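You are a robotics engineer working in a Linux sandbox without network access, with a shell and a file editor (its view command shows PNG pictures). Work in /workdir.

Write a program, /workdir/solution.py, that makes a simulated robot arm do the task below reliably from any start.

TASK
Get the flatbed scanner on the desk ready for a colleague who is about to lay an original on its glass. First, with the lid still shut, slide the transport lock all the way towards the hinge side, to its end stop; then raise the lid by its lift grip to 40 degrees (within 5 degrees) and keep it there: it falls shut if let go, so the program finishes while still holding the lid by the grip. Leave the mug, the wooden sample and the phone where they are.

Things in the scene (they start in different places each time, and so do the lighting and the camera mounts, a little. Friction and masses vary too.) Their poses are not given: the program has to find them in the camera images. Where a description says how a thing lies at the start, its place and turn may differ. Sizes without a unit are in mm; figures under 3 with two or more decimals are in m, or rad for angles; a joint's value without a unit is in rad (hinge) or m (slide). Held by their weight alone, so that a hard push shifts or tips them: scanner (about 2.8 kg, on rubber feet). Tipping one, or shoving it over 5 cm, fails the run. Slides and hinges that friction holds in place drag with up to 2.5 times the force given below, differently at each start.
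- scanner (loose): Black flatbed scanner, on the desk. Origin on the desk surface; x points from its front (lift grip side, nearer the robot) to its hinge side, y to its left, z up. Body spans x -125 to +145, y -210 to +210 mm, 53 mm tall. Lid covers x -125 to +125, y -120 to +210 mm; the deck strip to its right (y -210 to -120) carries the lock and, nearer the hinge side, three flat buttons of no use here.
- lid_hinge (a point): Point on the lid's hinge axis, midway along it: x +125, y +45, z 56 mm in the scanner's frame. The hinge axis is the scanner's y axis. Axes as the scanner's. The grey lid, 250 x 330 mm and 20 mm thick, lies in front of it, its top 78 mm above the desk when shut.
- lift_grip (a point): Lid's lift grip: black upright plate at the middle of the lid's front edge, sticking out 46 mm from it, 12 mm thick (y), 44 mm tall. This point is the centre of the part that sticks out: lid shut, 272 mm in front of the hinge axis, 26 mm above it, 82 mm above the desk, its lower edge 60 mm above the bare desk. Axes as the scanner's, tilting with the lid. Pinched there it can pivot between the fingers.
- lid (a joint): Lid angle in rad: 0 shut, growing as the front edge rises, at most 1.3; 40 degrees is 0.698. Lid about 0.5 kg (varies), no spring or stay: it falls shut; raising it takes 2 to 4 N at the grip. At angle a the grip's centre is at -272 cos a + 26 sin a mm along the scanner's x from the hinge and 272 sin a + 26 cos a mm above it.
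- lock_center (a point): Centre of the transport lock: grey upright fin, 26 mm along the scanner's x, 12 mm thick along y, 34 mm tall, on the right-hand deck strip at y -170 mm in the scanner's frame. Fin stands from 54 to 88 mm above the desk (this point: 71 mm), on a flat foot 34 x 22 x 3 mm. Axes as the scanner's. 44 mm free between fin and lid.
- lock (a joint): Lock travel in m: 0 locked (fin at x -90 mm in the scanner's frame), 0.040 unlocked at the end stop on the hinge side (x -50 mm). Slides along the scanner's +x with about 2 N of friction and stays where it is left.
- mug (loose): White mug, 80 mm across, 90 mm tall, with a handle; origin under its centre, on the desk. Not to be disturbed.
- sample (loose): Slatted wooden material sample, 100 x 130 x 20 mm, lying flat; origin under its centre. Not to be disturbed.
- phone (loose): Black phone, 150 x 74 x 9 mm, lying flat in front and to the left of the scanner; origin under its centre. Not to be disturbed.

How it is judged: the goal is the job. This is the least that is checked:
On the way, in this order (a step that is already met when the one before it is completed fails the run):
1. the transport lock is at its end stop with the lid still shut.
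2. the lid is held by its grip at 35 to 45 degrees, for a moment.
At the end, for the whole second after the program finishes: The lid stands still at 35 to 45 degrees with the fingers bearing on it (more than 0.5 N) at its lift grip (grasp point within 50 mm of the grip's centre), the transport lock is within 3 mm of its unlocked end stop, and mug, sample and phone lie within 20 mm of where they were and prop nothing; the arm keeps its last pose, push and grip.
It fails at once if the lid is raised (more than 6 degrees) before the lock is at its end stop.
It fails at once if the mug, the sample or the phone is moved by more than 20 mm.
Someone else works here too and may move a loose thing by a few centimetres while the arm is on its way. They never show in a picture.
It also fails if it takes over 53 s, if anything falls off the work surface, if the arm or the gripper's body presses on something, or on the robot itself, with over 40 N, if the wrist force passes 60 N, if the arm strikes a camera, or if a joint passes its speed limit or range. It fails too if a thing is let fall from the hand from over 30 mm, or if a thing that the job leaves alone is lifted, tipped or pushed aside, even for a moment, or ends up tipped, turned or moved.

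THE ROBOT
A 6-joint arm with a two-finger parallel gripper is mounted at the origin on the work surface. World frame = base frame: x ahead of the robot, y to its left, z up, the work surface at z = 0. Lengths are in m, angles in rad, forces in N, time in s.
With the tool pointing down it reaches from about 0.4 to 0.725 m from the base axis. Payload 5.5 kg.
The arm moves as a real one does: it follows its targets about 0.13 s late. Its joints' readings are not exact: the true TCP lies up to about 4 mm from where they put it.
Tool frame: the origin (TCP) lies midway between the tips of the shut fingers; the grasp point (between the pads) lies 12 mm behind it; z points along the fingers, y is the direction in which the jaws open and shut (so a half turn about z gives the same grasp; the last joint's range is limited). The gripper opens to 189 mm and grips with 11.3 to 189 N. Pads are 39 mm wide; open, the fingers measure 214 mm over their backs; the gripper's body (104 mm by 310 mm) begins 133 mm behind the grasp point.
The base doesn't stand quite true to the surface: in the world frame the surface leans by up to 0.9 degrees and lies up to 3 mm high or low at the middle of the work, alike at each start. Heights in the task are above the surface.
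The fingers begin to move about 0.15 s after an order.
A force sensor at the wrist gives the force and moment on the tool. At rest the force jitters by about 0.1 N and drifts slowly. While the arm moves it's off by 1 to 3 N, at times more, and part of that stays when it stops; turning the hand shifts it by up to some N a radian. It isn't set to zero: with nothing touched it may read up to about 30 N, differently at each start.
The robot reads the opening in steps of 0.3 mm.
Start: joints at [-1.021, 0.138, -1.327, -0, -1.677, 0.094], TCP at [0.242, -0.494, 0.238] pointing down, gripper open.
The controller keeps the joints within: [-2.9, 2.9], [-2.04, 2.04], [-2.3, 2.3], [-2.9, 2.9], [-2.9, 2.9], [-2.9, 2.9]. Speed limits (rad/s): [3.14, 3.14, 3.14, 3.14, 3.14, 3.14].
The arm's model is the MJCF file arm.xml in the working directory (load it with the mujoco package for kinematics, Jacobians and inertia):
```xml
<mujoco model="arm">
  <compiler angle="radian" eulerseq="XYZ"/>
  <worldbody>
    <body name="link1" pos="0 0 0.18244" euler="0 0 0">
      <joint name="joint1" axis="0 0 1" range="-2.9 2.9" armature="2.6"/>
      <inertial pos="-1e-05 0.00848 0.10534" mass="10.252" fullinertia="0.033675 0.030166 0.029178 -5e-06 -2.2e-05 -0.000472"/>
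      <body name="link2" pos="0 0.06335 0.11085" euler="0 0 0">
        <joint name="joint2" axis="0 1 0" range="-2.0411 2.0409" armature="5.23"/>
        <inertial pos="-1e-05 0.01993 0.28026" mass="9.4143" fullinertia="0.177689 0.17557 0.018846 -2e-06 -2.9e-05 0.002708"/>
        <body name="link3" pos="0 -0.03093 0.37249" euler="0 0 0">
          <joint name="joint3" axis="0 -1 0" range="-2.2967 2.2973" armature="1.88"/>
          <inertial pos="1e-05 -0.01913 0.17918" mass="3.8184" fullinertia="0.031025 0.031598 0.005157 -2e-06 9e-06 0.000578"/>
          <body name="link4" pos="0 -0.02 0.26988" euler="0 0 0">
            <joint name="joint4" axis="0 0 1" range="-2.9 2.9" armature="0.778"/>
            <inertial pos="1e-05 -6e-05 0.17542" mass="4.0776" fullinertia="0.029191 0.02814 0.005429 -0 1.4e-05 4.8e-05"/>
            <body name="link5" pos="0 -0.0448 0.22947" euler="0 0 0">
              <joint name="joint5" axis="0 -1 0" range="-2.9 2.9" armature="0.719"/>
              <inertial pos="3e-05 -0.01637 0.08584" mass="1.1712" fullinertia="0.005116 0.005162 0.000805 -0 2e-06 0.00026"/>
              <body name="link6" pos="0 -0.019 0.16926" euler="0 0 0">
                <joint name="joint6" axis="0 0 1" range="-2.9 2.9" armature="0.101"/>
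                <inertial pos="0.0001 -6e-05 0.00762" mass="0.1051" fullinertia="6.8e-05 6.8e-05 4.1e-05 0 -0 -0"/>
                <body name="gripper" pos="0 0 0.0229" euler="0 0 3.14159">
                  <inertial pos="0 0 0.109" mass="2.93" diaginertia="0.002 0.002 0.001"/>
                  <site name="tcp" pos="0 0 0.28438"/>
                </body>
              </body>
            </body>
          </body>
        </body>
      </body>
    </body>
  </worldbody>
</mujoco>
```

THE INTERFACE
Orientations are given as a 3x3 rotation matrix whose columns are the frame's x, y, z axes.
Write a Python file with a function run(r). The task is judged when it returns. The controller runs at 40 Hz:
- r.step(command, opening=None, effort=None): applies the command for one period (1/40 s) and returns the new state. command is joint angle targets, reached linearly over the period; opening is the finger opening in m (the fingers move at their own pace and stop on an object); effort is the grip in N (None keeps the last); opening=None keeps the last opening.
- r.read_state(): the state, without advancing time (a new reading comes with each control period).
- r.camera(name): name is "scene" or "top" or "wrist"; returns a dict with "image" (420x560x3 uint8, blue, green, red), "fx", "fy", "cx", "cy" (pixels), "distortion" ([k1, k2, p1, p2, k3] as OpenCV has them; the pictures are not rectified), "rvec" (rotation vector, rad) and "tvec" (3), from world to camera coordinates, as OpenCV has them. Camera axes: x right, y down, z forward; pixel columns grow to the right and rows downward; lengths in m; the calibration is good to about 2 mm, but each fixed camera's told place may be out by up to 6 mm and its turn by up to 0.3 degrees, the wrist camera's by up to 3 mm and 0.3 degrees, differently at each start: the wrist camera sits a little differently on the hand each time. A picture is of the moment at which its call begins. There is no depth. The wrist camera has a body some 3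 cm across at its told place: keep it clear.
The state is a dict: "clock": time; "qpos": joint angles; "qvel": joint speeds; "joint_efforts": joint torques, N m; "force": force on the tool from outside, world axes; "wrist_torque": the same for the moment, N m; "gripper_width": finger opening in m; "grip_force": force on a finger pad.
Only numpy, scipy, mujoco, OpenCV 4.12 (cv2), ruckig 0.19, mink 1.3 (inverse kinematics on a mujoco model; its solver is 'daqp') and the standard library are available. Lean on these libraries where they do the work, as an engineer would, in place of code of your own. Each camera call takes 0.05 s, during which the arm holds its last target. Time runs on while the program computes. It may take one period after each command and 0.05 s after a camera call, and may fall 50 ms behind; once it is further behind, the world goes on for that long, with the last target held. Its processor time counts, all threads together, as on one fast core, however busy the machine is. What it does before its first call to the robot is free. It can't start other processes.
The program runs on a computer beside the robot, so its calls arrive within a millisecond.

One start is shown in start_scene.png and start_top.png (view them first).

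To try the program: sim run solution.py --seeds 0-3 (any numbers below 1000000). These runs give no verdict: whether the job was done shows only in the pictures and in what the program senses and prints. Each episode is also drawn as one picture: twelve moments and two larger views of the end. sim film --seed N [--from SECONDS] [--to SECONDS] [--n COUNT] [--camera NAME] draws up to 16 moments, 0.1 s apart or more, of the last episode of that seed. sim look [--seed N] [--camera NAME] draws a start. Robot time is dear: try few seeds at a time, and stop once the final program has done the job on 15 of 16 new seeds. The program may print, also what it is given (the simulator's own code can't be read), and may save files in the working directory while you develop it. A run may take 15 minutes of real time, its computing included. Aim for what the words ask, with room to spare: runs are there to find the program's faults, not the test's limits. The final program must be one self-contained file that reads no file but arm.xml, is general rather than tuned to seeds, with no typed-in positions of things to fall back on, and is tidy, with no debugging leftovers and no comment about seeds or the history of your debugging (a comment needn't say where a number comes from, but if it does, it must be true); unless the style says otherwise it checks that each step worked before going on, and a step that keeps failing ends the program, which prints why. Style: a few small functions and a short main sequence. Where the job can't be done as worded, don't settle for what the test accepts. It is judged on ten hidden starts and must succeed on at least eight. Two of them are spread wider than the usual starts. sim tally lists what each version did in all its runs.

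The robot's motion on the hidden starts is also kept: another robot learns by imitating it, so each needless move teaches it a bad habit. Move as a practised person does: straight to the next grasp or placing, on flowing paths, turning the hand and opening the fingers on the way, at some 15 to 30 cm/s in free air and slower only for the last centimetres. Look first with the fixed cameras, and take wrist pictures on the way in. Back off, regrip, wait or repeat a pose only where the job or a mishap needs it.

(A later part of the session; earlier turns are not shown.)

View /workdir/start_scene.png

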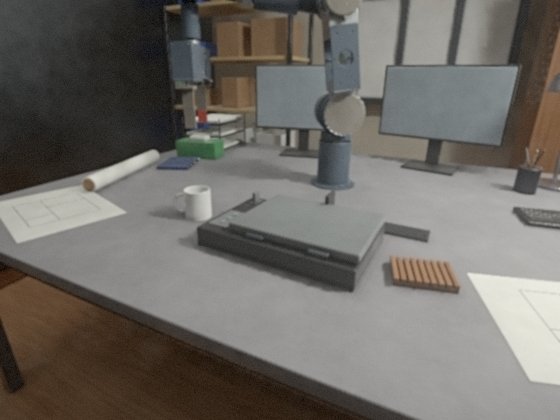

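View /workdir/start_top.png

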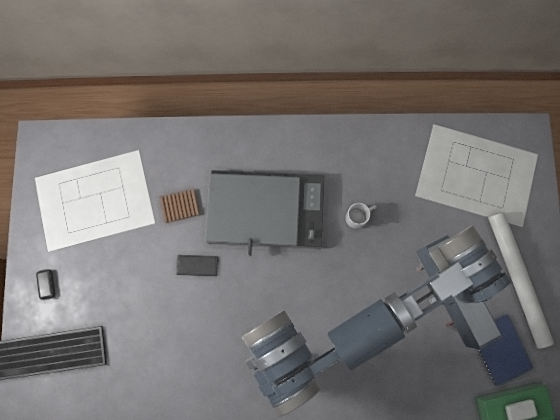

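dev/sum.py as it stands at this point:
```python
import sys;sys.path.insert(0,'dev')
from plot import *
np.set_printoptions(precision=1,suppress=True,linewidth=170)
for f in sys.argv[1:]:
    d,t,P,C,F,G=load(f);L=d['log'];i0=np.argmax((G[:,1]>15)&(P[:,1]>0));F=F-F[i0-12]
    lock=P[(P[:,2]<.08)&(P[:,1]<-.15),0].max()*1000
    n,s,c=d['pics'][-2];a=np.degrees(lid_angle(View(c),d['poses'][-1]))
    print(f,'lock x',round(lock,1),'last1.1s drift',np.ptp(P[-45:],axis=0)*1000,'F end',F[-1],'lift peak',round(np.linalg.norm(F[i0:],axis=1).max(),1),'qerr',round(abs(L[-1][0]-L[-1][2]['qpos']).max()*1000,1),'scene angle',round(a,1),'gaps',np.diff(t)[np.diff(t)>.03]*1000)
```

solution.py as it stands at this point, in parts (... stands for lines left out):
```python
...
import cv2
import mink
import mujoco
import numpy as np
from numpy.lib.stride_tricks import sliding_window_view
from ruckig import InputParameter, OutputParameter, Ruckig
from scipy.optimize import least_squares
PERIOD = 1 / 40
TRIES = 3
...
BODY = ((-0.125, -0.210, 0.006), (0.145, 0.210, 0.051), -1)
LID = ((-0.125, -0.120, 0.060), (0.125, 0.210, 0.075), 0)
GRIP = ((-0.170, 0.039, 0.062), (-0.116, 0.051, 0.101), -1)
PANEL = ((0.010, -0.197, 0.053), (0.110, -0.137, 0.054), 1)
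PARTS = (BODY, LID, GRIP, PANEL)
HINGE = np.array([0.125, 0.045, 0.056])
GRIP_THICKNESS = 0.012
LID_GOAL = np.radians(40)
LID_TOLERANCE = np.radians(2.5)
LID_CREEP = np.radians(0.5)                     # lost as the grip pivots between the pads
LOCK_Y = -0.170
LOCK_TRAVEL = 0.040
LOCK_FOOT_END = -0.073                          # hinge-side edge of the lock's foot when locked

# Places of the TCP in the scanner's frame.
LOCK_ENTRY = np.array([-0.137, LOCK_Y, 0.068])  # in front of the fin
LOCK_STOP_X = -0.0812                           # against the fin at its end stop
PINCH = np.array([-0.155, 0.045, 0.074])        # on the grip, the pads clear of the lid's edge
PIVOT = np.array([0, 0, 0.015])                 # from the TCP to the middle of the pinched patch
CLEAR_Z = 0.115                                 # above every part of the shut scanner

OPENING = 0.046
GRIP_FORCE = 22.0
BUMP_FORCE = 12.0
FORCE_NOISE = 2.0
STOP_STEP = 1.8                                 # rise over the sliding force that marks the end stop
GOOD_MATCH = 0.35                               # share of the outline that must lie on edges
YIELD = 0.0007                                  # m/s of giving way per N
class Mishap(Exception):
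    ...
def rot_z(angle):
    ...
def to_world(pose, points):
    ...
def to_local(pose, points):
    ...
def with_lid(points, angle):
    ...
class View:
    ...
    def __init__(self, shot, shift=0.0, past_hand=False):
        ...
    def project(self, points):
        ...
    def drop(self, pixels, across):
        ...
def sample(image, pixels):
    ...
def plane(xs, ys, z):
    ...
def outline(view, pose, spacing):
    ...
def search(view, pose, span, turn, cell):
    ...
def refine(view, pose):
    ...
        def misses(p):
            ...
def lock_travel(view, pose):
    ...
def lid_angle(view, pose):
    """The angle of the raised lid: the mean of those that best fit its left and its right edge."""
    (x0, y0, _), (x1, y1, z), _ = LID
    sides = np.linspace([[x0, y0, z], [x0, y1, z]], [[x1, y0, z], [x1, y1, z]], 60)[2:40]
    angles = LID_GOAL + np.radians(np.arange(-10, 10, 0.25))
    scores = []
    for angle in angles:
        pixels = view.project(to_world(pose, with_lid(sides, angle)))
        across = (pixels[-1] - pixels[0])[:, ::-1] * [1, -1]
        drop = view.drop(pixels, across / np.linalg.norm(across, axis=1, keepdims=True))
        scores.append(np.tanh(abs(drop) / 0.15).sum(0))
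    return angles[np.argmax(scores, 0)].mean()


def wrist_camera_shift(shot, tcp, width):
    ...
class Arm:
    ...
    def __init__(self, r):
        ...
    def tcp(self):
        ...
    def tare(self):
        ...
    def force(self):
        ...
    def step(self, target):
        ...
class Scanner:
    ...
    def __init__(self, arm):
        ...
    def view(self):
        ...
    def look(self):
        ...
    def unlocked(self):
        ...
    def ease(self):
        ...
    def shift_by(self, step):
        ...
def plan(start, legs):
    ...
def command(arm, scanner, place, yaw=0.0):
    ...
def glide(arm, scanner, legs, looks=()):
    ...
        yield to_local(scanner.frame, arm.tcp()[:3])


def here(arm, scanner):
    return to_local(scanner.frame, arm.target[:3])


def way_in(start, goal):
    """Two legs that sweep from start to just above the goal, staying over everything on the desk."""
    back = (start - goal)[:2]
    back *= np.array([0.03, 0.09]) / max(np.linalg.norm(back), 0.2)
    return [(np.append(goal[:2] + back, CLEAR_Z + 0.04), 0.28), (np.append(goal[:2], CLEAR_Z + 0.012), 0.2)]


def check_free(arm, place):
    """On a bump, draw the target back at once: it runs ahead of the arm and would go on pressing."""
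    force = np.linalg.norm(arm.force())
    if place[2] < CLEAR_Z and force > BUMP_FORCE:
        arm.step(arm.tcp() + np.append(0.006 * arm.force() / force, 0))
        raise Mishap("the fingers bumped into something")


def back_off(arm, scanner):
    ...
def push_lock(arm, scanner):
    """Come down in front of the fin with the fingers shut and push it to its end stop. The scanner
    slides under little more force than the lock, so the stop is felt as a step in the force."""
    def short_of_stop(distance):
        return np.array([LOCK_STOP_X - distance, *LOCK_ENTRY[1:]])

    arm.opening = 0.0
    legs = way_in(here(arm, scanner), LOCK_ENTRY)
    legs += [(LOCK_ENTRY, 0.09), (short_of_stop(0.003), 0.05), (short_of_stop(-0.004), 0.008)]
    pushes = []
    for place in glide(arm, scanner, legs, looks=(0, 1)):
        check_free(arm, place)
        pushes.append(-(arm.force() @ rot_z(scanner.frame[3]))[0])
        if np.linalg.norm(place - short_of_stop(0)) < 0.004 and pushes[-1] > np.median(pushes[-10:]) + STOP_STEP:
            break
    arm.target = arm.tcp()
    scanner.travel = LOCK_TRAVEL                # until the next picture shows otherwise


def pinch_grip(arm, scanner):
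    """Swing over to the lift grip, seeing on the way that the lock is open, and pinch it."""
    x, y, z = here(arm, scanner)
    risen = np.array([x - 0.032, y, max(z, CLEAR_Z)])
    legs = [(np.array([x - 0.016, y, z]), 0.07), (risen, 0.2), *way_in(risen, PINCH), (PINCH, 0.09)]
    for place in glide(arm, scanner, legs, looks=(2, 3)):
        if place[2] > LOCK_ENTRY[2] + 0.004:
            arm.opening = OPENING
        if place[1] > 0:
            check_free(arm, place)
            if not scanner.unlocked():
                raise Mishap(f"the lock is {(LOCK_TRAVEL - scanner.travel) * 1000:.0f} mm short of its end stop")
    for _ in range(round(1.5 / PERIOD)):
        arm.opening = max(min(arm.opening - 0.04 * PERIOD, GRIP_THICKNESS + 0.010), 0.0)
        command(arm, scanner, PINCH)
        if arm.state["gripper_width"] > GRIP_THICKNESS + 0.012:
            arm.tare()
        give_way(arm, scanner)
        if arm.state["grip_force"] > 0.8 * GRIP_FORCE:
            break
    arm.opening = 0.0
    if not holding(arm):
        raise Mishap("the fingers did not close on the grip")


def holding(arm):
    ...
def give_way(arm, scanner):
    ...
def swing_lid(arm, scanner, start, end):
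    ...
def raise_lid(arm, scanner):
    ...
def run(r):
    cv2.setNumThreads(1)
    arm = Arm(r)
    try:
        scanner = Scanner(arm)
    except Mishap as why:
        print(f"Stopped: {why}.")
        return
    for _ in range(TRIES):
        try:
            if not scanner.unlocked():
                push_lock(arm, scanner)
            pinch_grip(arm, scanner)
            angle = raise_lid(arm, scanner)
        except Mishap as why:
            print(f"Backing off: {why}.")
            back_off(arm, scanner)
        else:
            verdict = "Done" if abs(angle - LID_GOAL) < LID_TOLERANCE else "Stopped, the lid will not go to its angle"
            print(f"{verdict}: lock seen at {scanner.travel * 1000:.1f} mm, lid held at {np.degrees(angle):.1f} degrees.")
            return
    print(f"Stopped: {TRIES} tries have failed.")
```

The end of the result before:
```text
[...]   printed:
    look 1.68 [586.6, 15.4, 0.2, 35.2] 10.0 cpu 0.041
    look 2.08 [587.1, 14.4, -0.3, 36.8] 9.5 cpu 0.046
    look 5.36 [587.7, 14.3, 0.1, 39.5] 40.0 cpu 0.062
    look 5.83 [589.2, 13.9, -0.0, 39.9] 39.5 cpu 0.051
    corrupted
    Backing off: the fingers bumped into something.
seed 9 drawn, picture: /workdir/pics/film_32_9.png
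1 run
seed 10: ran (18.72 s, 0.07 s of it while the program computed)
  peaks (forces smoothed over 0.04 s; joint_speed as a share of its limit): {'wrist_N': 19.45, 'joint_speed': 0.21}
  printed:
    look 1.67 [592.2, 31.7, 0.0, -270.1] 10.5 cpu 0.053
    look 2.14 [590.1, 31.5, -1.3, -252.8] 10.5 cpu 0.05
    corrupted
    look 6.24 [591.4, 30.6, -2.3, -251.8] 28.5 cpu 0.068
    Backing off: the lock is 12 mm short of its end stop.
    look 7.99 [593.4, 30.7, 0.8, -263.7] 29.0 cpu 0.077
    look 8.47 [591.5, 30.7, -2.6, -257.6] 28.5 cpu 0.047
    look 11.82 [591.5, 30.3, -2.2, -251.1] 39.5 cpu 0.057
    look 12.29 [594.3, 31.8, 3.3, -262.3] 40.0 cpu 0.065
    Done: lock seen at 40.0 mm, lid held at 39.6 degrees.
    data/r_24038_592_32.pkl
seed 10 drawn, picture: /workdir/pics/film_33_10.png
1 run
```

```bash
cd /workdir; python3 - <<'E'
s=open('solution.py').read()
a=s.index("def way_in");b=s.index("def check_free")
s=s[:a]+'''def way_in(start, goal):
    """Four legs: two that sweep over everything on the desk to above the goal, and two down to it,
    the last slow enough for a bump to do no harm."""
    back = (start - goal)[:2]
    back *= np.array([0.03, 0.09]) / max(np.linalg.norm(back), 0.2)
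    return [(np.append(goal[:2] + back, CLEAR_Z + 0.04), 0.28), (np.append(goal[:2], CLEAR_Z + 0.012), 0.2),
            (goal + [0, 0, 0.034], 0.12), (goal, 0.04)]


'''+s[b:]
s=s.replace("legs += [(LOCK_ENTRY, 0.09), ","legs += [").replace(", (PINCH, 0.09)]","]")
s=s.replace("PINCH = np.array([-0.155, 0.045, 0.074])","PINCH = np.array([-0.155, 0.045, 0.076])").replace("PIVOT = np.array([0, 0, 0.015])","PIVOT = np.array([0, 0, 0.014])")
open('solution.py','w').write(s)
E
mk(){ (cat solution.py dev/tail.py; echo "FROM,WHEN,DX,DY,DA=$2"; cat dev/fake.py) > dev/$1.py; }
mv data/r_* old/
mk f2 2,2,0.035,0.0,0; mk f3 4,4,0.0,0.027,0
sim run dev/f2.py --seeds 8; sim run dev/f3.py --seeds 9
```

```text
seed 8: ran (15.91 s, 0.06 s of it while the program computed)
  peaks (forces smoothed over 0.04 s; joint_speed as a share of its limit): {'wrist_N': 40.65, 'joint_speed': 0.23}
  printed:
    look 1.43 [548.2, -27.1, -0.2, -265.1] 8.0 cpu 0.051
    look 1.91 [548.5, -27.8, 0.1, -261.4] 8.5 cpu 0.049
    corrupted
    Backing off: the fingers bumped into something.
    look 4.26 [548.6, -29.0, -0.3, -262.9] 8.5 cpu 0.052
    look 4.38 [548.5, -28.9, 0.9, -262.8] 9.0 cpu 0.067
    look 8.56 [548.3, -28.2, -2.7, -251.0] 39.5 cpu 0.063
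    look 9.03 [550.3, -27.9, 0.5, -256.3] 40.0 cpu 0.05
    Done: lock seen at 40.0 mm, lid held at 40.0 degrees.
    data/r_24074_548_-27.pkl
seed 8 drawn, picture: /workdir/pics/film_34_8.png
1 run
seed 9: ran (15.82 s)
  peaks (forces smoothed over 0.04 s; joint_speed as a share of its limit): {'wrist_N': 51.15, 'joint_speed': 0.19}
  printed:
    look 1.62 [586.5, 15.4, 0.3, 35.5] 10.0 cpu 0.045
    look 2.02 [587.2, 14.3, -0.3, 36.4] 9.5 cpu 0.047
    look 5.7 [587.7, 14.3, -0.1, 39.3] 40.0 cpu 0.055
    look 6.17 [589.1, 13.9, -0.1, 40.3] 39.5 cpu 0.052
    corrupted
    Backing off: the fingers bumped into something.
    look 8.4 [590.8, 12.7, -1.4, 41.3] 39.5 cpu 0.051
    look 8.55 [590.6, 12.5, -0.8, 39.8] 39.5 cpu 0.046
    Done: lock seen at 39.5 mm, lid held at 40.6 degrees.
    data/r_24093_587_15.pkl
seed 9 drawn, picture: /workdir/pics/film_35_9.png
1 run
```

```bash
cd /workdir; python3 - <<'E'
s=open('solution.py').read()
s=s.replace('''the mean of those that best fit its left and its right edge."""''','''the mean of two like angles that best fit its left and right edges."""''')
s=s.replace('''    return angles[np.argmax(scores, 0)].mean()
''','''    right, left = np.transpose(scores)
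    pairs = (right[:, None] + left) * (abs(angles[:, None] - angles) < np.radians(5))
    return (angles[:, None] + angles).flat[pairs.argmax()] / 2
''')
s=s.replace("    cv2.setNumThreads(1)\n","")
s=s.replace('''            verdict = "Done" if abs(angle - LID_GOAL) < LID_TOLERANCE else "Stopped, the lid will not go to its angle"
            print(f"{verdict}: lock seen at {scanner.travel * 1000:.1f} mm, lid held at {np.degrees(angle):.1f} degrees.")
''','''            print("Done." if abs(angle - LID_GOAL) < LID_TOLERANCE else "Stopped: the lid stays off its angle.",
                  f"Lock seen at {scanner.travel * 1000:.1f} mm, lid held at {np.degrees(angle):.1f} degrees.")
''')
open('solution.py','w').write(s)
E
cat solution.py; awk 'length>120' solution.py
```

```text
"""Slide a flatbed scanner's transport lock open, then raise its lid to 40 degrees and hold it.

The top camera finds the scanner; wrist pictures taken on the way in keep its pose up to date.
The shut fingers push the lock until its end stop is felt. The lift grip is then pinched from
above and carried round the hinge, pivoting between the pads.

A pose is (x, y, z, yaw). Paths are laid out in the scanner's frame, with the tool pointing down.
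"""
import cv2
import mink
import mujoco
import numpy as np
from numpy.lib.stride_tricks import sliding_window_view
from ruckig import InputParameter, OutputParameter, Ruckig
from scipy.optimize import least_squares

PERIOD = 1 / 40
TRIES = 3

# The scanner's parts as boxes in its frame: low corner, high corner (short of the rounded top
# edge), and whether the part looks lighter (1) or darker (-1) than its surroundings, or either (0).
BODY = ((-0.125, -0.210, 0.006), (0.145, 0.210, 0.051), -1)
LID = ((-0.125, -0.120, 0.060), (0.125, 0.210, 0.075), 0)
GRIP = ((-0.170, 0.039, 0.062), (-0.116, 0.051, 0.101), -1)
PANEL = ((0.010, -0.197, 0.053), (0.110, -0.137, 0.054), 1)
PARTS = (BODY, LID, GRIP, PANEL)
HINGE = np.array([0.125, 0.045, 0.056])
GRIP_THICKNESS = 0.012
LID_GOAL = np.radians(40)
LID_TOLERANCE = np.radians(2.5)
LID_CREEP = np.radians(0.5)                     # lost as the grip pivots between the pads
LOCK_Y = -0.170
LOCK_TRAVEL = 0.040
LOCK_FOOT_END = -0.073                          # hinge-side edge of the lock's foot when locked

# Places of the TCP in the scanner's frame.
LOCK_ENTRY = np.array([-0.137, LOCK_Y, 0.068])  # in front of the fin
LOCK_STOP_X = -0.0812                           # against the fin at its end stop
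PINCH = np.array([-0.155, 0.045, 0.076])        # on the grip, the pads clear of the lid's edge
PIVOT = np.array([0, 0, 0.014])                 # from the TCP to the middle of the pinched patch
CLEAR_Z = 0.115                                 # above every part of the shut scanner

OPENING = 0.046
GRIP_FORCE = 22.0
BUMP_FORCE = 12.0
FORCE_NOISE = 2.0
STOP_STEP = 1.8                                 # rise over the sliding force that marks the end stop
GOOD_MATCH = 0.35                               # share of the outline that must lie on edges
YIELD = 0.0007                                  # m/s of giving way per N


class Mishap(Exception):
    """A step did not work."""


# ---------------------------------------------------------------- geometry

def rot_z(angle):
    c, s = np.cos(angle), np.sin(angle)
    return np.array([[c, -s, 0], [s, c, 0], [0, 0, 1]])


def to_world(pose, points):
    return np.asarray(points) @ rot_z(pose[3]).T + pose[:3]


def to_local(pose, points):
    return (np.asarray(points) - pose[:3]) @ rot_z(pose[3])


def with_lid(points, angle):
    """Where points on the shut lid lie once it is raised by the angle."""
    c, s = np.cos(angle), np.sin(angle)
    return (points - HINGE) @ np.array([[c, 0, -s], [0, 1, 0], [s, 0, c]]) + HINGE


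# ---------------------------------------------------------------- vision

class View:
    """A picture with its camera. Shade is log brightness, so edges hardly depend on the light."""

    def __init__(self, shot, shift=0.0, past_hand=False):
        self.shot = shot
        self.turn = cv2.Rodrigues(shot["rvec"])[0]
        self.offset = shot["tvec"] + shift
        self.eye = -self.turn.T @ self.offset
        grey = cv2.cvtColor(shot["image"], cv2.COLOR_BGR2GRAY).astype(np.float32)
        self.shade = cv2.GaussianBlur(np.log(grey + 10), (0, 0), 0.8)
        self.clear = np.zeros_like(grey)
        self.clear[4:-4, 4:-4] = 1
        if past_hand:                           # the gripper's body and the fingers hide these pixels
            self.clear[295:] = 0
            self.clear[212:, 160:390] = 0

    def project(self, points):
        s = self.shot
        c = points @ self.turn.T + self.offset
        xy = c[..., :2] / c[..., 2:]
        k1, k2, _, _, k3 = s["distortion"]
        r2 = np.minimum(xy[..., :1] ** 2 + xy[..., 1:] ** 2, 1.5)
        return xy * (1 + r2 * (k1 + r2 * (k2 + r2 * k3))) * [s["fx"], s["fy"]] + [s["cx"], s["cy"]]

    def drop(self, pixels, across):
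        """How much darker the picture gets over each pixel, going in the direction across."""
        return sample(self.shade, pixels - 0.7 * across) - sample(self.shade, pixels + 0.7 * across)


def sample(image, pixels):
    pixels = np.atleast_2d(pixels).astype(np.float32)
    values = cv2.remap(image, pixels[..., 0], pixels[..., 1], cv2.INTER_LINEAR, borderMode=cv2.BORDER_REPLICATE)
    return values.reshape(pixels.shape[:-1])


def plane(xs, ys, z):
    return np.stack(np.meshgrid(xs, ys, [z], indexing="ij"), -1)[:, :, 0]


def outline(view, pose, spacing):
    """Points on the parts' outlines that no other part hides, their outward normals and their tones."""
    eye = to_local(pose, view.eye)
    rows = []
    for part in PARTS:
        low, high, tone = part
        for axis, side in ((0, -1), (0, 1), (1, -1), (1, 1)):
            at = (high if side > 0 else low)[axis]
            step = spacing if part in (BODY, LID) else spacing / 2
            along = np.arange(low[1 - axis] + 0.007, high[1 - axis] - 0.006, step)
            row = np.zeros((len(along), 7))
            row[:, axis], row[:, 1 - axis], row[:, 3 + axis] = at, along, side
            row[:, 2] = low[2] if side * (eye[axis] - at) > 0 else high[2]
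            borders_deck = part is LID and (axis, side) in ((0, 1), (1, -1))
            row[:, 6] = 1 if borders_deck else tone
            rows.append(row)
    rows = np.vstack(rows)
    for low, high, _ in PARTS:
        t = (np.array([low, high])[:, None] - rows[:, :3]) / (eye - rows[:, :3])
        rows = rows[np.maximum(t.min(0).max(1), 1e-3) >= t.max(0).min(1)]
    return rows[:, :3], rows[:, 3:6], rows[:, 6]


def search(view, pose, span, turn, cell):
    """The pose within span and turn of the given one whose outline best matches the edges in a plan
    of the picture. An outline point scores by the edge under it, and against if there is none."""
    height, radius = 0.06, 0.33
    points, normals, tones = outline(view, pose, 0.008)
    eye = to_local(pose, view.eye)
    points = points + (eye - points) * ((height - points[:, 2:]) / (eye[2] - points[:, 2:]))
    axes, signs = abs(normals).argmax(1), (1 - tones * normals.sum(1)).astype(int)
    n, margin = int(span / cell), int(radius / cell)
    ticks = np.arange(-n - margin, n + margin + 1) * cell
    pixels = view.project(to_world(pose, plane(ticks, ticks, height)))
    plan = sample(cv2.GaussianBlur(view.shade, (0, 0), 0.4 * cell * view.shot["fx"] / eye[2]), pixels)
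    slope, seen = np.array(np.gradient(plan)), sample(view.clear, pixels)
    found = []
    for yaw in np.arange(-turn, turn, cell / 0.15):
        rise = np.tanh(np.tensordot(rot_z(-yaw)[:2, :2].astype(np.float32), slope, 1) / 0.05)
        votes = (50 * seen * (np.array([-rise, 0.8 * abs(rise), rise]) - 0.25)).astype(np.int8)
        i, j, _ = np.rint(points @ rot_z(yaw).T / cell).astype(int).T + margin
        score = sliding_window_view(votes, (2 * n + 1, 2 * n + 1), (2, 3))[signs, axes, i, j].sum(0, np.int16)
        a, b = np.unravel_index(score.argmax(), score.shape)
        found.append((score[a, b], (a - n) * cell, (b - n) * cell, yaw))
    _, x, y, yaw = max(found)
    return np.append(to_world(pose, [x, y, 0]), pose[3] + yaw)


def refine(view, pose):
    """Fit the outline to nearby edges. Returns the pose, and the share of the outline that lies on
    an edge, for the worse of its two directions."""
    points, normals, tones = outline(view, pose, 0.005)
    seen = sample(view.clear, view.project(to_world(pose, points))) > 0.99
    points, normals, tones = points[seen], normals[seen], tones[seen]
    for reach in (8, 5, 3, 2):
        pixels = view.project(to_world(pose, points))
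        along = view.project(to_world(pose, points + 1e-3 * np.cross([0, 0, 1], normals))) - pixels
        along /= np.linalg.norm(along, axis=1, keepdims=True)
        across = along[:, ::-1] * [1, -1]
        outward = view.project(to_world(pose, points + 1e-3 * normals)) - pixels
        across *= np.sign((outward * across).sum(1, keepdims=True))
        steps = np.linspace(-reach, reach, 21)
        probes = pixels[:, None] + steps[:, None] * across[:, None]
        drop = np.mean([view.drop(probes + k * along[:, None], across[:, None]) for k in (-1.5, 0, 1.5)], 0)
        drop = np.where(tones[:, None] == 0, abs(drop), tones[:, None] * drop)
        offset = steps[drop.argmax(1)]
        edges = pixels + offset[:, None] * across
        weight = np.clip(drop.max(1) / 0.1, 0, 1) * (abs(offset) < reach)

        def misses(p):
            miss = ((view.project(to_world(p, points)) - edges) * across).sum(1)
            return np.append(weight * np.sign(miss) * np.sqrt(np.log1p((3 * miss / reach) ** 2)), p[2] / 0.001)

        fit = least_squares(misses, pose, method="lm", x_scale=[1, 1, 1, 5], xtol=1e-4)
        pose = fit.x
    on_edge = (weight > 0.3) & (abs(fit.fun[:-1]) < 1.1 * weight)
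    return pose, min(on_edge[normals[:, axis] != 0].sum() / max((normals[:, axis] != 0).sum(), 15) for axis in (0, 1))


def lock_travel(view, pose):
    """The lock's travel, from where its light foot ends on the dark deck."""
    travel = np.arange(-0.004, LOCK_TRAVEL + 0.006, 0.0005)
    foot = plane(LOCK_FOOT_END + travel, LOCK_Y + np.linspace(-0.010, 0.010, 21), 0.056)
    pixels = view.project(to_world(pose, foot))
    across = pixels[-1] - pixels[0]
    drop = view.drop(pixels, across / np.linalg.norm(across, axis=1, keepdims=True))
    return travel[np.sqrt(np.maximum(drop, 0)).mean(1).argmax()]


def lid_angle(view, pose):
    """The angle of the raised lid: the mean of two like angles that best fit its left and right edges."""
    (x0, y0, _), (x1, y1, z), _ = LID
    sides = np.linspace([[x0, y0, z], [x0, y1, z]], [[x1, y0, z], [x1, y1, z]], 60)[2:40]
    angles = LID_GOAL + np.radians(np.arange(-10, 10, 0.25))
    scores = []
    for angle in angles:
        pixels = view.project(to_world(pose, with_lid(sides, angle)))
        across = (pixels[-1] - pixels[0])[:, ::-1] * [1, -1]
        drop = view.drop(pixels, across / np.linalg.norm(across, axis=1, keepdims=True))
        scores.append(np.tanh(abs(drop) / 0.15).sum(0))
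    right, left = np.transpose(scores)
    pairs = (right[:, None] + left) * (abs(angles[:, None] - angles) < np.radians(5))
    return (angles[:, None] + angles).flat[pairs.argmax()] / 2


def wrist_camera_shift(shot, tcp, width):
    """How far the wrist camera's told place is out, from where it sees the open red pads."""
    pads = to_world(tcp, [[0, side * (width / 2 + 0.0012), 0.029] for side in (-1, 1)])
    view = View(shot)
    _, green, red = cv2.split(cv2.GaussianBlur(shot["image"].astype(np.float32), (0, 0), 1))
    redness = (red - green) / (red + green + 8)
    centres = []
    for u, v in view.project(pads).astype(int):
        patch = redness[v - 45:v + 45, u - 25:u + 25]
        mask = (patch > 0.5 * np.percentile(patch, 85)).astype(np.uint8)
        _, _, stats, middles = cv2.connectedComponentsWithStats(mask)
        centres.append(middles[1 + stats[1:, cv2.CC_STAT_AREA].argmax()] + [u - 25, v - 45])
    shift = least_squares(lambda d: (view.project(pads + d @ view.turn) - centres).ravel(), np.zeros(3)).x
    return shift if np.linalg.norm(shift) < 0.007 else np.zeros(3)


# ---------------------------------------------------------------- arm and scanner

class Arm:
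    """The arm, commanded by the pose of its downward-pointing tool."""

    def __init__(self, r):
        model = mujoco.MjModel.from_xml_path("arm.xml")
        self.measured, self.commanded = mink.Configuration(model), mink.Configuration(model)
        self.task = mink.FrameTask("tcp", "site", position_cost=1.0, orientation_cost=1.0)
        self.r = r
        self.state = r.read_state()
        self.commanded.update(self.state["qpos"])
        self.target = self.tcp()
        self.opening = self.state["gripper_width"]
        self.tare()

    def tcp(self):
        self.measured.update(self.state["qpos"])
        tool = self.measured.get_transform_frame_to_world("tcp", "site").as_matrix()
        return np.append(tool[:3, 3], np.arctan2(tool[1, 0], tool[0, 0]))

    def tare(self):
        self.zero = self.state["force"]

    def force(self):
        return self.state["force"] - self.zero

    def step(self, target):
        down = mink.SO3.from_matrix(rot_z(target[3]) @ np.diag([1.0, -1.0, -1.0]))
        self.task.set_target(mink.SE3.from_rotation_and_translation(down, target[:3]))
        for _ in range(2):
            velocity = mink.solve_ik(self.commanded, [self.task], PERIOD, "daqp", damping=1e-5)
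            self.commanded.integrate_inplace(velocity, PERIOD)
        self.target = target
        self.state = self.r.step(self.commanded.q, self.opening, GRIP_FORCE)


class Scanner:
    """What is known of the scanner: its pose as last seen, and a frame that eases after that pose."""

    def __init__(self, arm):
        self.r = arm.r
        self.camera_shift = wrist_camera_shift(self.r.camera("wrist"), arm.tcp(), arm.state["gripper_width"])
        view = View(self.r.camera("top"))
        middle_of_reach = np.array([0.6, 0.0, 0.0, 0.0])
        self.pose, match = refine(view, search(view, middle_of_reach, 0.36, 1.0, 0.007))
        if match < GOOD_MATCH:
            raise Mishap("the top camera does not show the scanner")
        self.frame = self.pose
        self.travel = 0.0
        self.easing, self.now, self.next = Ruckig(4, PERIOD), InputParameter(4), OutputParameter(4)
        self.now.current_position = self.pose
        self.now.max_velocity = [0.15, 0.15, 0.15, 0.6]
        self.now.max_acceleration = [0.8, 0.8, 0.8, 3.0]
        self.now.max_jerk = [8.0, 8.0, 8.0, 30.0]

    def view(self):
        return View(self.r.camera("wrist"), self.camera_shift, past_hand=True)

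    def look(self):
        """Update the pose and the lock's travel from a wrist picture, if it shows the scanner."""
        view = self.view()
        pose, match = refine(view, search(view, self.pose, 0.080, 0.23, 0.004))
        if match > GOOD_MATCH:
            self.pose, self.travel = pose, lock_travel(view, pose)
        return match > GOOD_MATCH

    def unlocked(self):
        return self.travel > LOCK_TRAVEL - 0.0022

    def ease(self):
        self.now.target_position = self.pose
        self.easing.update(self.now, self.next)
        self.next.pass_to_input(self.now)
        self.frame = np.array(self.next.new_position)

    def shift_by(self, step):
        self.pose = self.pose + np.append(step, 0)
        self.now.current_position = self.frame + np.append(step, 0)


# ---------------------------------------------------------------- motion

def plan(start, legs):
    """One pose per period along legs of (end point, speed), with rounded corners and speed changes.
    The hand turns square to the scanner on the first leg. Also returns the period each leg ends in."""
    poses = np.array([start] + [np.append(point, 0) for point, _ in legs])
    lengths = np.linalg.norm(np.diff(poses, axis=0) * [1, 1, 1, 0.15], axis=1)
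    ends = np.cumsum(np.maximum(lengths / [speed for _, speed in legs], 1e-3)) / PERIOD
    half = 9
    window = np.hanning(2 * half + 1) / half
    ticks = np.arange(-2 * half, ends[-1] + 2 * half)
    path = [np.convolve(np.interp(ticks, np.append(0, ends), column), window, "valid") for column in poses.T]
    return np.transpose(path)[2:], ends + half - 2


def command(arm, scanner, place, yaw=0.0):
    scanner.ease()
    arm.step(np.append(to_world(scanner.frame, place), scanner.frame[3] + yaw))


def glide(arm, scanner, legs, looks=()):
    """Follow legs in the scanner's frame, yielding the TCP's place in it after each period.
    Takes a wrist picture at the end of the legs numbered in looks, and holds off going lower while
    the hand has still to catch up with a scanner that has been moved."""
    start = np.append(to_local(scanner.frame, arm.target[:3]), arm.target[3] - scanner.frame[3])
    path, ends = plan(start, legs)
    due = [ends[leg] for leg in looks]
    tick, pace, looked = 0.0, 1.0, False
    while tick < len(path) - 1:
        # The target is held for two periods during a picture: one is made up before it, one after.
        look = bool(due) and tick + 2 >= due[0]
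        tick += pace * (1 + look + looked)
        pose = np.array([np.interp(tick, np.arange(len(path)), column) for column in path.T])
        command(arm, scanner, pose[:3], pose[3])
        behind = np.linalg.norm(to_world(scanner.pose, pose[:3])[:2] - arm.target[:2])
        pace += 0.3 * ((behind < 0.008 + max(pose[2] - CLEAR_Z, 0)) - pace)
        looked = look
        if look:
            due.pop(0)
            arm.tare()
            if not scanner.look() and not due:
                raise Mishap("the wrist camera does not show the scanner")
        yield to_local(scanner.frame, arm.tcp()[:3])


def here(arm, scanner):
    return to_local(scanner.frame, arm.target[:3])


def way_in(start, goal):
    """Four legs: two that sweep over everything on the desk to above the goal, and two down to it,
    the last slow enough for a bump to do no harm."""
    back = (start - goal)[:2]
    back *= np.array([0.03, 0.09]) / max(np.linalg.norm(back), 0.2)
    return [(np.append(goal[:2] + back, CLEAR_Z + 0.04), 0.28), (np.append(goal[:2], CLEAR_Z + 0.012), 0.2),
            (goal + [0, 0, 0.034], 0.12), (goal, 0.04)]


def check_free(arm, place):
    """On a bump, draw the target back at once: it runs ahead of the arm and would go on pressing."""
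    force = np.linalg.norm(arm.force())
    if place[2] < CLEAR_Z and force > BUMP_FORCE:
        arm.step(arm.tcp() + np.append(0.006 * arm.force() / force, 0))
        raise Mishap("the fingers bumped into something")


def back_off(arm, scanner):
    """After a mishap, let go of anything held and rise to where the wrist camera has a good view."""
    if arm.state["gripper_width"] > GRIP_THICKNESS / 2 and arm.opening < OPENING:
        arm.opening = OPENING
        for _ in range(round(0.3 / PERIOD)):
            arm.step(arm.target)
    x, y, z = here(arm, scanner)
    for _ in glide(arm, scanner, [(np.array([x - 0.01, y, max(z, 0.19)]), 0.15)]):
        pass


# ---------------------------------------------------------------- the job

def push_lock(arm, scanner):
    """Come down in front of the fin with the fingers shut and push it to its end stop. The scanner
    slides under little more force than the lock, so the stop is felt as a step in the force."""
    def short_of_stop(distance):
        return np.array([LOCK_STOP_X - distance, *LOCK_ENTRY[1:]])

    arm.opening = 0.0
    legs = way_in(here(arm, scanner), LOCK_ENTRY)
    legs += [(short_of_stop(0.003), 0.05), (short_of_stop(-0.004), 0.008)]
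    pushes = []
    for place in glide(arm, scanner, legs, looks=(0, 1)):
        check_free(arm, place)
        pushes.append(-(arm.force() @ rot_z(scanner.frame[3]))[0])
        if np.linalg.norm(place - short_of_stop(0)) < 0.004 and pushes[-1] > np.median(pushes[-10:]) + STOP_STEP:
            break
    arm.target = arm.tcp()
    scanner.travel = LOCK_TRAVEL                # until the next picture shows otherwise


def pinch_grip(arm, scanner):
    """Swing over to the lift grip, seeing on the way that the lock is open, and pinch it."""
    x, y, z = here(arm, scanner)
    risen = np.array([x - 0.032, y, max(z, CLEAR_Z)])
    legs = [(np.array([x - 0.016, y, z]), 0.07), (risen, 0.2), *way_in(risen, PINCH)]
    for place in glide(arm, scanner, legs, looks=(2, 3)):
        if place[2] > LOCK_ENTRY[2] + 0.004:
            arm.opening = OPENING
        if place[1] > 0:
            check_free(arm, place)
            if not scanner.unlocked():
                raise Mishap(f"the lock is {(LOCK_TRAVEL - scanner.travel) * 1000:.0f} mm short of its end stop")
    for _ in range(round(1.5 / PERIOD)):
        arm.opening = max(min(arm.opening - 0.04 * PERIOD, GRIP_THICKNESS + 0.010), 0.0)
        command(arm, scanner, PINCH)
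        if arm.state["gripper_width"] > GRIP_THICKNESS + 0.012:
            arm.tare()
        give_way(arm, scanner)
        if arm.state["grip_force"] > 0.8 * GRIP_FORCE:
            break
    arm.opening = 0.0
    if not holding(arm):
        raise Mishap("the fingers did not close on the grip")


def holding(arm):
    return abs(arm.state["gripper_width"] - GRIP_THICKNESS) < 0.004


def give_way(arm, scanner):
    """Force across the grip's arc means that the hinge is not quite where it was seen: yield to it."""
    pivot = to_local(scanner.frame, arm.tcp()[:3]) + PIVOT
    along = rot_z(scanner.frame[3]) @ np.cross([0, 1, 0], pivot - HINGE)
    across = arm.force() - along * (arm.force() @ along) / (along @ along)
    beyond_noise = 1 - FORCE_NOISE / max(np.linalg.norm(across), FORCE_NOISE)
    scanner.shift_by(YIELD * PERIOD * beyond_noise * across)


def swing_lid(arm, scanner, start, end):
    """Carry the pinched grip round the hinge from one angle to another, until the arm is at rest."""
    arc = [with_lid(PINCH + PIVOT, angle) - PIVOT for angle in np.linspace(start, end, 17)[1:]]
    for _ in glide(arm, scanner, list(zip(arc, [0.06] + [0.15] * 14 + [0.08]))):
        if not holding(arm):
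            raise Mishap("the grip slipped from the fingers")
        give_way(arm, scanner)
    places = []
    for _ in range(round(3.0 / PERIOD)):
        command(arm, scanner, arc[-1])
        give_way(arm, scanner)
        places.append(arm.tcp()[:3])
        if len(places) >= 20 and np.ptp(places[-20:], axis=0).max() < 0.0003:
            break
    if not holding(arm):
        raise Mishap("the grip slipped from the fingers")


def raise_lid(arm, scanner):
    """Raise the lid, and make up for any slip that the wrist camera then shows. Returns its angle."""
    swung, short = 0.0, LID_GOAL + LID_CREEP
    for _ in range(TRIES):
        swing_lid(arm, scanner, swung, swung + short)
        swung += short
        angle = lid_angle(scanner.view(), scanner.pose)
        short = LID_GOAL - angle
        if abs(short) < LID_TOLERANCE:
            break
    return angle


def run(r):
    arm = Arm(r)
    try:
        scanner = Scanner(arm)
    except Mishap as why:
        print(f"Stopped: {why}.")
        return
    for _ in range(TRIES):
        try:
            if not scanner.unlocked():
                push_lock(arm, scanner)
            pinch_grip(arm, scanner)
            angle = raise_lid(arm, scanner)
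        except Mishap as why:
            print(f"Backing off: {why}.")
            back_off(arm, scanner)
        else:
            print("Done." if abs(angle - LID_GOAL) < LID_TOLERANCE else "Stopped: the lid stays off its angle.",
                  f"Lock seen at {scanner.travel * 1000:.1f} mm, lid held at {np.degrees(angle):.1f} degrees.")
            return
    print(f"Stopped: {TRIES} tries have failed.")
```

```bash
cd /workdir; python3 - <<'E'
s=open('solution.py').read()
s=s.replace("""    points, normals, tones = points[seen], normals[seen], tones[seen]
""","""    if seen.sum() < 30:
        return pose, 0.0
    points, normals, tones = points[seen], normals[seen], tones[seen]
""")
s=s.replace("LOCK_ENTRY = np.array([-0.137, LOCK_Y, 0.068])","LOCK_ENTRY = np.array([-0.137, LOCK_Y, 0.073])")
s=s.replace("LOCK_STOP_X = -0.0812                           # against","LOCK_STOP = np.array([-0.081, LOCK_Y, 0.066])   # against")
a=s.index("def push_lock");b=s.index("def holding")
s=s[:a]+'''def push_lock(arm, scanner):
    """Come down in front of the fin with the fingers shut and push it to its end stop. The scanner
    slides under little more force than the lock, so the push slopes down, to press it on its feet,
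    and the stop is felt as a step in the force."""
    arm.opening = 0.0
    millimetre = 0.001 * (LOCK_STOP - LOCK_ENTRY) / np.linalg.norm(LOCK_STOP - LOCK_ENTRY)
    legs = way_in(here(arm, scanner), LOCK_ENTRY)
    legs += [(LOCK_STOP - 3 * millimetre, 0.05), (LOCK_STOP + 4 * millimetre, 0.008)]
    pushes = []
    for place in glide(arm, scanner, legs, looks=(0, 1)):
        check_free(arm, place)
        pushes.append(-(arm.force() @ rot_z(scanner.frame[3]))[0])
        if np.linalg.norm(place - LOCK_STOP) < 0.004 and pushes[-1] > np.median(pushes[-10:]) + STOP_STEP:
            break
    arm.target = arm.tcp()
    scanner.travel = LOCK_TRAVEL                # until the next picture shows otherwise


def reach_grip(arm, scanner):
    """Leave the fin and swing over to straddle the lift grip, seeing on the way that the lock is open."""
    x, y, z = here(arm, scanner)
    risen = np.array([x - 0.032, y, max(z, CLEAR_Z)])
    legs = [(np.array([x - 0.016, y, z]), 0.07), (risen, 0.2), *way_in(risen, PINCH)]
    for place in glide(arm, scanner, legs, looks=(2, 3)):
        if place[2] > LOCK_STOP[2] + 0.006:
            arm.opening = OPENING
        if place[1] > 0:
            check_free(arm, place)
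            if not scanner.unlocked():
                raise Mishap(f"the lock is {(LOCK_TRAVEL - scanner.travel) * 1000:.0f} mm short of its end stop")


def pinch_grip(arm, scanner):
    """Close the fingers, the last centimetre gently, letting the hand centre itself on the grip."""
    arm.opening = GRIP_THICKNESS + 0.010
    for _ in range(round(1.5 / PERIOD)):
        command(arm, scanner, PINCH)
        if arm.state["grip_force"] > 0.8 * GRIP_FORCE:
            break
        if arm.state["gripper_width"] > GRIP_THICKNESS + 0.012:
            arm.tare()
        give_way(arm, scanner)
        arm.opening = max(arm.opening - 0.04 * PERIOD, 0.0)
    arm.opening = 0.0
    if not holding(arm):
        raise Mishap("the fingers did not close on the grip")


'''+s[b:]
s=s.replace("            pinch_grip(arm, scanner)\n","            reach_grip(arm, scanner)\n            pinch_grip(arm, scanner)\n")
s=s.replace("start = np.append(to_local(scanner.frame, arm.target[:3]), arm","start = np.append(here(arm, scanner), arm")
h='''def here(arm, scanner):
    return to_local(scanner.frame, arm.target[:3])


'''
s=s.replace(h,"").replace("def command(",h+"def command(")
s=s.replace("the last slow enough for a bump to do no harm","the last slow enough to keep a bump within the wrist's limit")
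s=s.replace("LID_CREEP = np.radians(0.5)                     # lost as the grip pivots between the pads","LID_EXTRA = np.radians(0.5)                     # the lid ends a little behind the hand's target").replace("LID_CREEP","LID_EXTRA")
s=s.replace("BUMP_FORCE = 12.0","BUMP_FORCE = 14.0")
open('solution.py','w').write(s)
E
cat > dev/fuzz.py <<'E'
import sys;sys.path.insert(0,'.')
from solution import *
rng=np.random.default_rng(0);err=0;n=0
for k in range(1500):
    s=Scanner.__new__(Scanner);s.pose=s.frame=rng.uniform(-.6,.6,4)
    s.easing,s.now,s.next=Ruckig(4,PERIOD),InputParameter(4),OutputParameter(4);s.now.current_position=s.pose
    s.now.max_velocity=[.15,.15,.15,.6];s.now.max_acceleration=[.8,.8,.8,3.];s.now.max_jerk=[8.,8.,8.,30.]
    try:
        for j in range(4):
            s.pose=s.pose+rng.normal(0,1,4)*10**rng.uniform(-4,-1.4)
            for i in range(rng.integers(3,60)): s.ease();n+=1
        for i in range(25): s.ease()
        for i in range(100): s.ease();s.shift_by(rng.normal(0,5e-5,3)*(rng.random()<.7));n+=1
    except Exception as e: err+=1;print(str(e)[:100])
print(err,n)
E
python3 dev/fuzz.py | tail -4; mv data/r_* old/; cat solution.py dev/tail.py > dev/logged.py; sim run dev/logged.py --seeds 6,11; python3 dev/sum.py data/r_*; python3 dev/plot.py data/r_*_62?_*
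```

View /workdir/pics/plot.png

```text
0 335617
seed 6: ran (13.23 s, 0.06 s of it while the program computed)
  peaks (forces smoothed over 0.04 s; joint_speed as a share of its limit): {'wrist_N': 11.17, 'joint_speed': 0.18}
  printed:
    look 1.81 [622.8, 44.3, -1.0, 47.4] 2.5 cpu 0.051
    look 2.21 [622.3, 43.4, -0.2, 55.6] 2.5 cpu 0.047
    look 6.03 [624.7, 43.0, -1.1, 51.2] 39.5 cpu 0.082
    look 6.48 [624.7, 43.6, 0.4, 57.5] 40.0 cpu 0.071
    Done. Lock seen at 40.0 mm, lid held at 39.5 degrees.
    data/r_24168_623_44.pkl
seed 11: ran (13.11 s, 0.11 s of it while the program computed)
  peaks (forces smoothed over 0.04 s; joint_speed as a share of its limit): {'wrist_N': 16.93, 'joint_speed': 0.21}
  printed:
    look 1.43 [584.9, -19.6, -1.7, -297.4] 7.0 cpu 0.086
    look 1.9 [586.5, -24.6, -0.6, -305.0] 7.0 cpu 0.05
    look 5.62 [587.3, -23.6, -1.7, -301.2] 39.5 cpu 0.053
    look 6.08 [588.8, -24.9, -0.3, -304.2] 39.5 cpu 0.05
    Done. Lock seen at 39.5 mm, lid held at 40.4 degrees.
    data/r_24167_585_-20.pkl
seed 6 drawn, picture: /workdir/pics/film_37_6.png
seed 11 drawn, picture: /workdir/pics/film_37_11.png
2 run
data/r_24167_585_-20.pkl lock x -80.6 last1.1s drift [0. 0. 0.] F end [-4.6  3.  -1. ] lift peak 12.3 qerr 0.8 scene angle 39.7 gaps [75. 75. 75. 75. 75.]
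data/r_24168_623_44.pkl lock x -80.2 last1.1s drift [0. 0. 0.] F end [-3.1  4.7 -1.9] lift peak 11.7 qerr 3.3 scene angle 42.6 gaps [75. 75. 75. 75. 75.]
```

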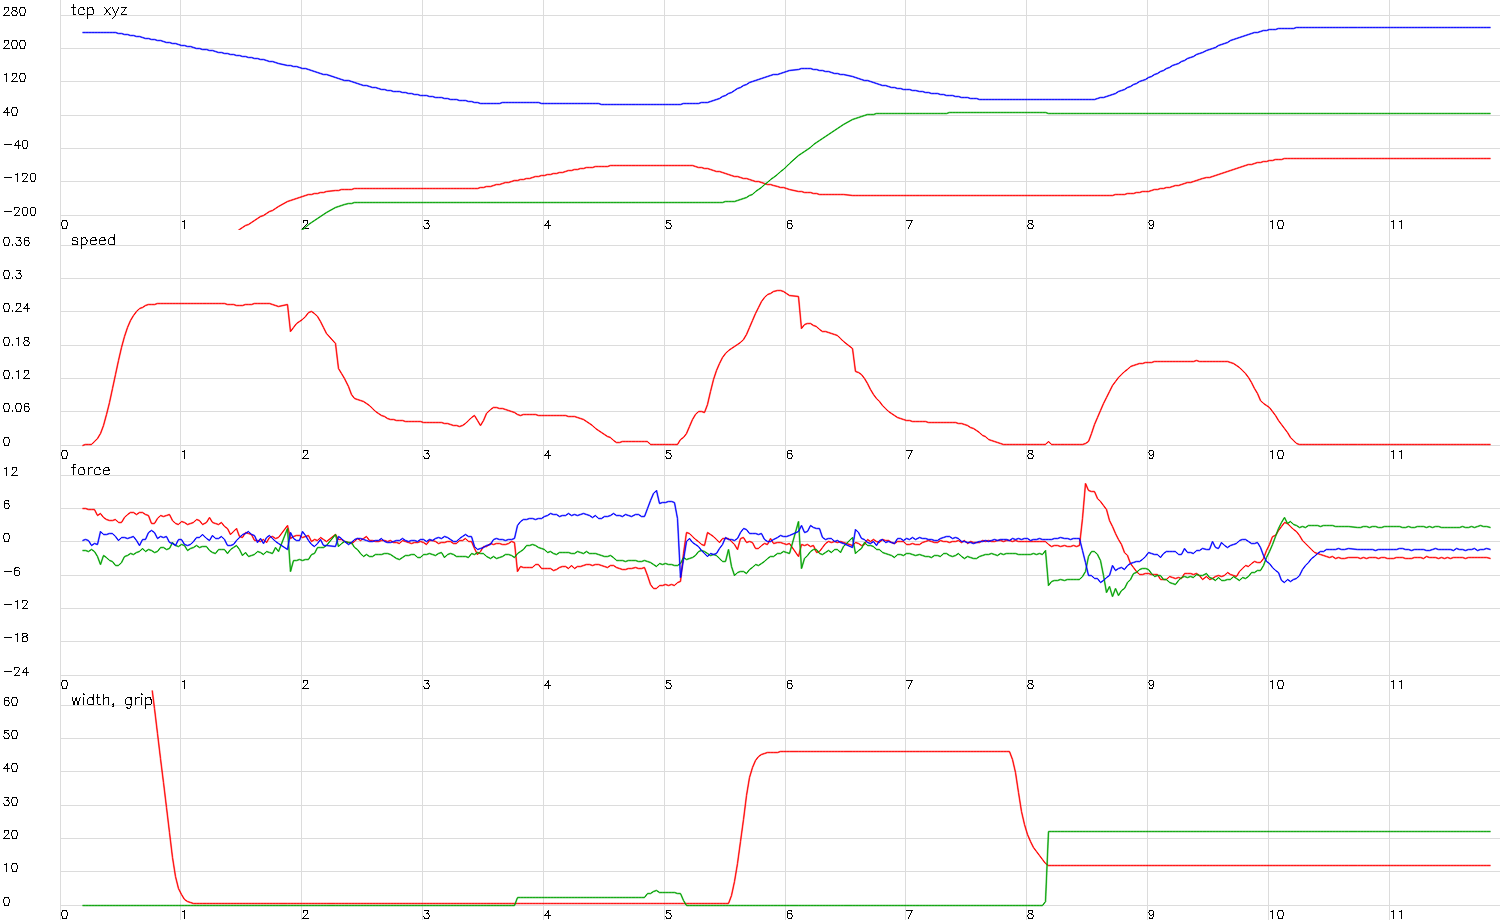

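```bash
cd /workdir; python3 - <<'E'
s=open('solution.py').read()
s=s.replace("""        check_free(arm, place)
        pushes.append(-(arm.force() @ rot_z(scanner.frame[3]))[0])
        if np.linalg.norm(place - LOCK_STOP) < 0.004 and pushes[-1] > np.median(pushes[-10:]) + STOP_STEP:
            break
""","""        pushes.append(-(arm.force() @ rot_z(scanner.frame[3]))[0])
        if np.linalg.norm(place - LOCK_STOP) > 0.004:
            check_free(arm, place)
        elif pushes[-1] > np.median(pushes[-10:]) + STOP_STEP:
            break
""")
open('solution.py','w').write(s)
E
sim run solution.py --seeds 100-107
```

```text
seed 100: ran (12.57 s, 0.34 s of it while the program computed)
  peaks (forces smoothed over 0.04 s; joint_speed as a share of its limit): {'wrist_N': 21.84, 'joint_speed': 0.19}
  printed:
    Done. Lock seen at 40.0 mm, lid held at 39.2 degrees.
seed 101: ran (11.72 s, 0.37 s of it while the program computed)
  peaks (forces smoothed over 0.04 s; joint_speed as a share of its limit): {'wrist_N': 17.1, 'joint_speed': 0.21}
  printed:
    Done. Lock seen at 40.0 mm, lid held at 39.7 degrees.
seed 102: ran (12.42 s, 0.25 s of it while the program computed)
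  peaks (forces smoothed over 0.04 s; joint_speed as a share of its limit): {'wrist_N': 23.62, 'joint_speed': 0.2}
  printed:
    Done. Lock seen at 40.0 mm, lid held at 40.0 degrees.
seed 103: ran (11.81 s, 0.33 s of it while the program computed)
  peaks (forces smoothed over 0.04 s; joint_speed as a share of its limit): {'wrist_N': 11.79, 'joint_speed': 0.22}
  printed:
    Done. Lock seen at 39.5 mm, lid held at 39.6 degrees.
seed 104: ran (12.37 s)
  peaks (forces smoothed over 0.04 s; joint_speed as a share of its limit): {'wrist_N': 20.1, 'joint_speed': 0.22}
  printed:
    Done. Lock seen at 40.0 mm, lid held at 40.4 degrees.
seed 105: ran (12.02 s)
  peaks (forces smoothed over 0.04 s; joint_speed as a share of its limit): {'wrist_N': 21.24, 'joint_speed': 0.21}
  printed:
    Done. Lock seen at 40.0 mm, lid held at 40.1 degrees.
seed 106: ran (11.42 s)
  peaks (forces smoothed over 0.04 s; joint_speed as a share of its limit): {'wrist_N': 11.29, 'joint_speed': 0.17}
  printed:
    Done. Lock seen at 39.5 mm, lid held at 40.2 degrees.
seed 107: ran (11.66 s, 0.16 s of it while the program computed)
  peaks (forces smoothed over 0.04 s; joint_speed as a share of its limit): {'wrist_N': 11.82, 'joint_speed': 0.18}
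  printed:
    Done. Lock seen at 40.5 mm, lid held at 39.2 degrees.
seed 100 drawn, picture: /workdir/pics/film_45_100.png
seed 101 drawn, picture: /workdir/pics/film_45_101.png
seed 102 drawn, picture: /workdir/pics/film_45_102.png
seed 103 drawn, picture: /workdir/pics/film_45_103.png
seed 104 drawn, picture: /workdir/pics/film_45_104.png
seed 105 drawn, picture: /workdir/pics/film_45_105.png
seed 106 drawn, picture: /workdir/pics/film_45_106.png
seed 107 drawn, picture: /workdir/pics/film_45_107.png
8 run
```

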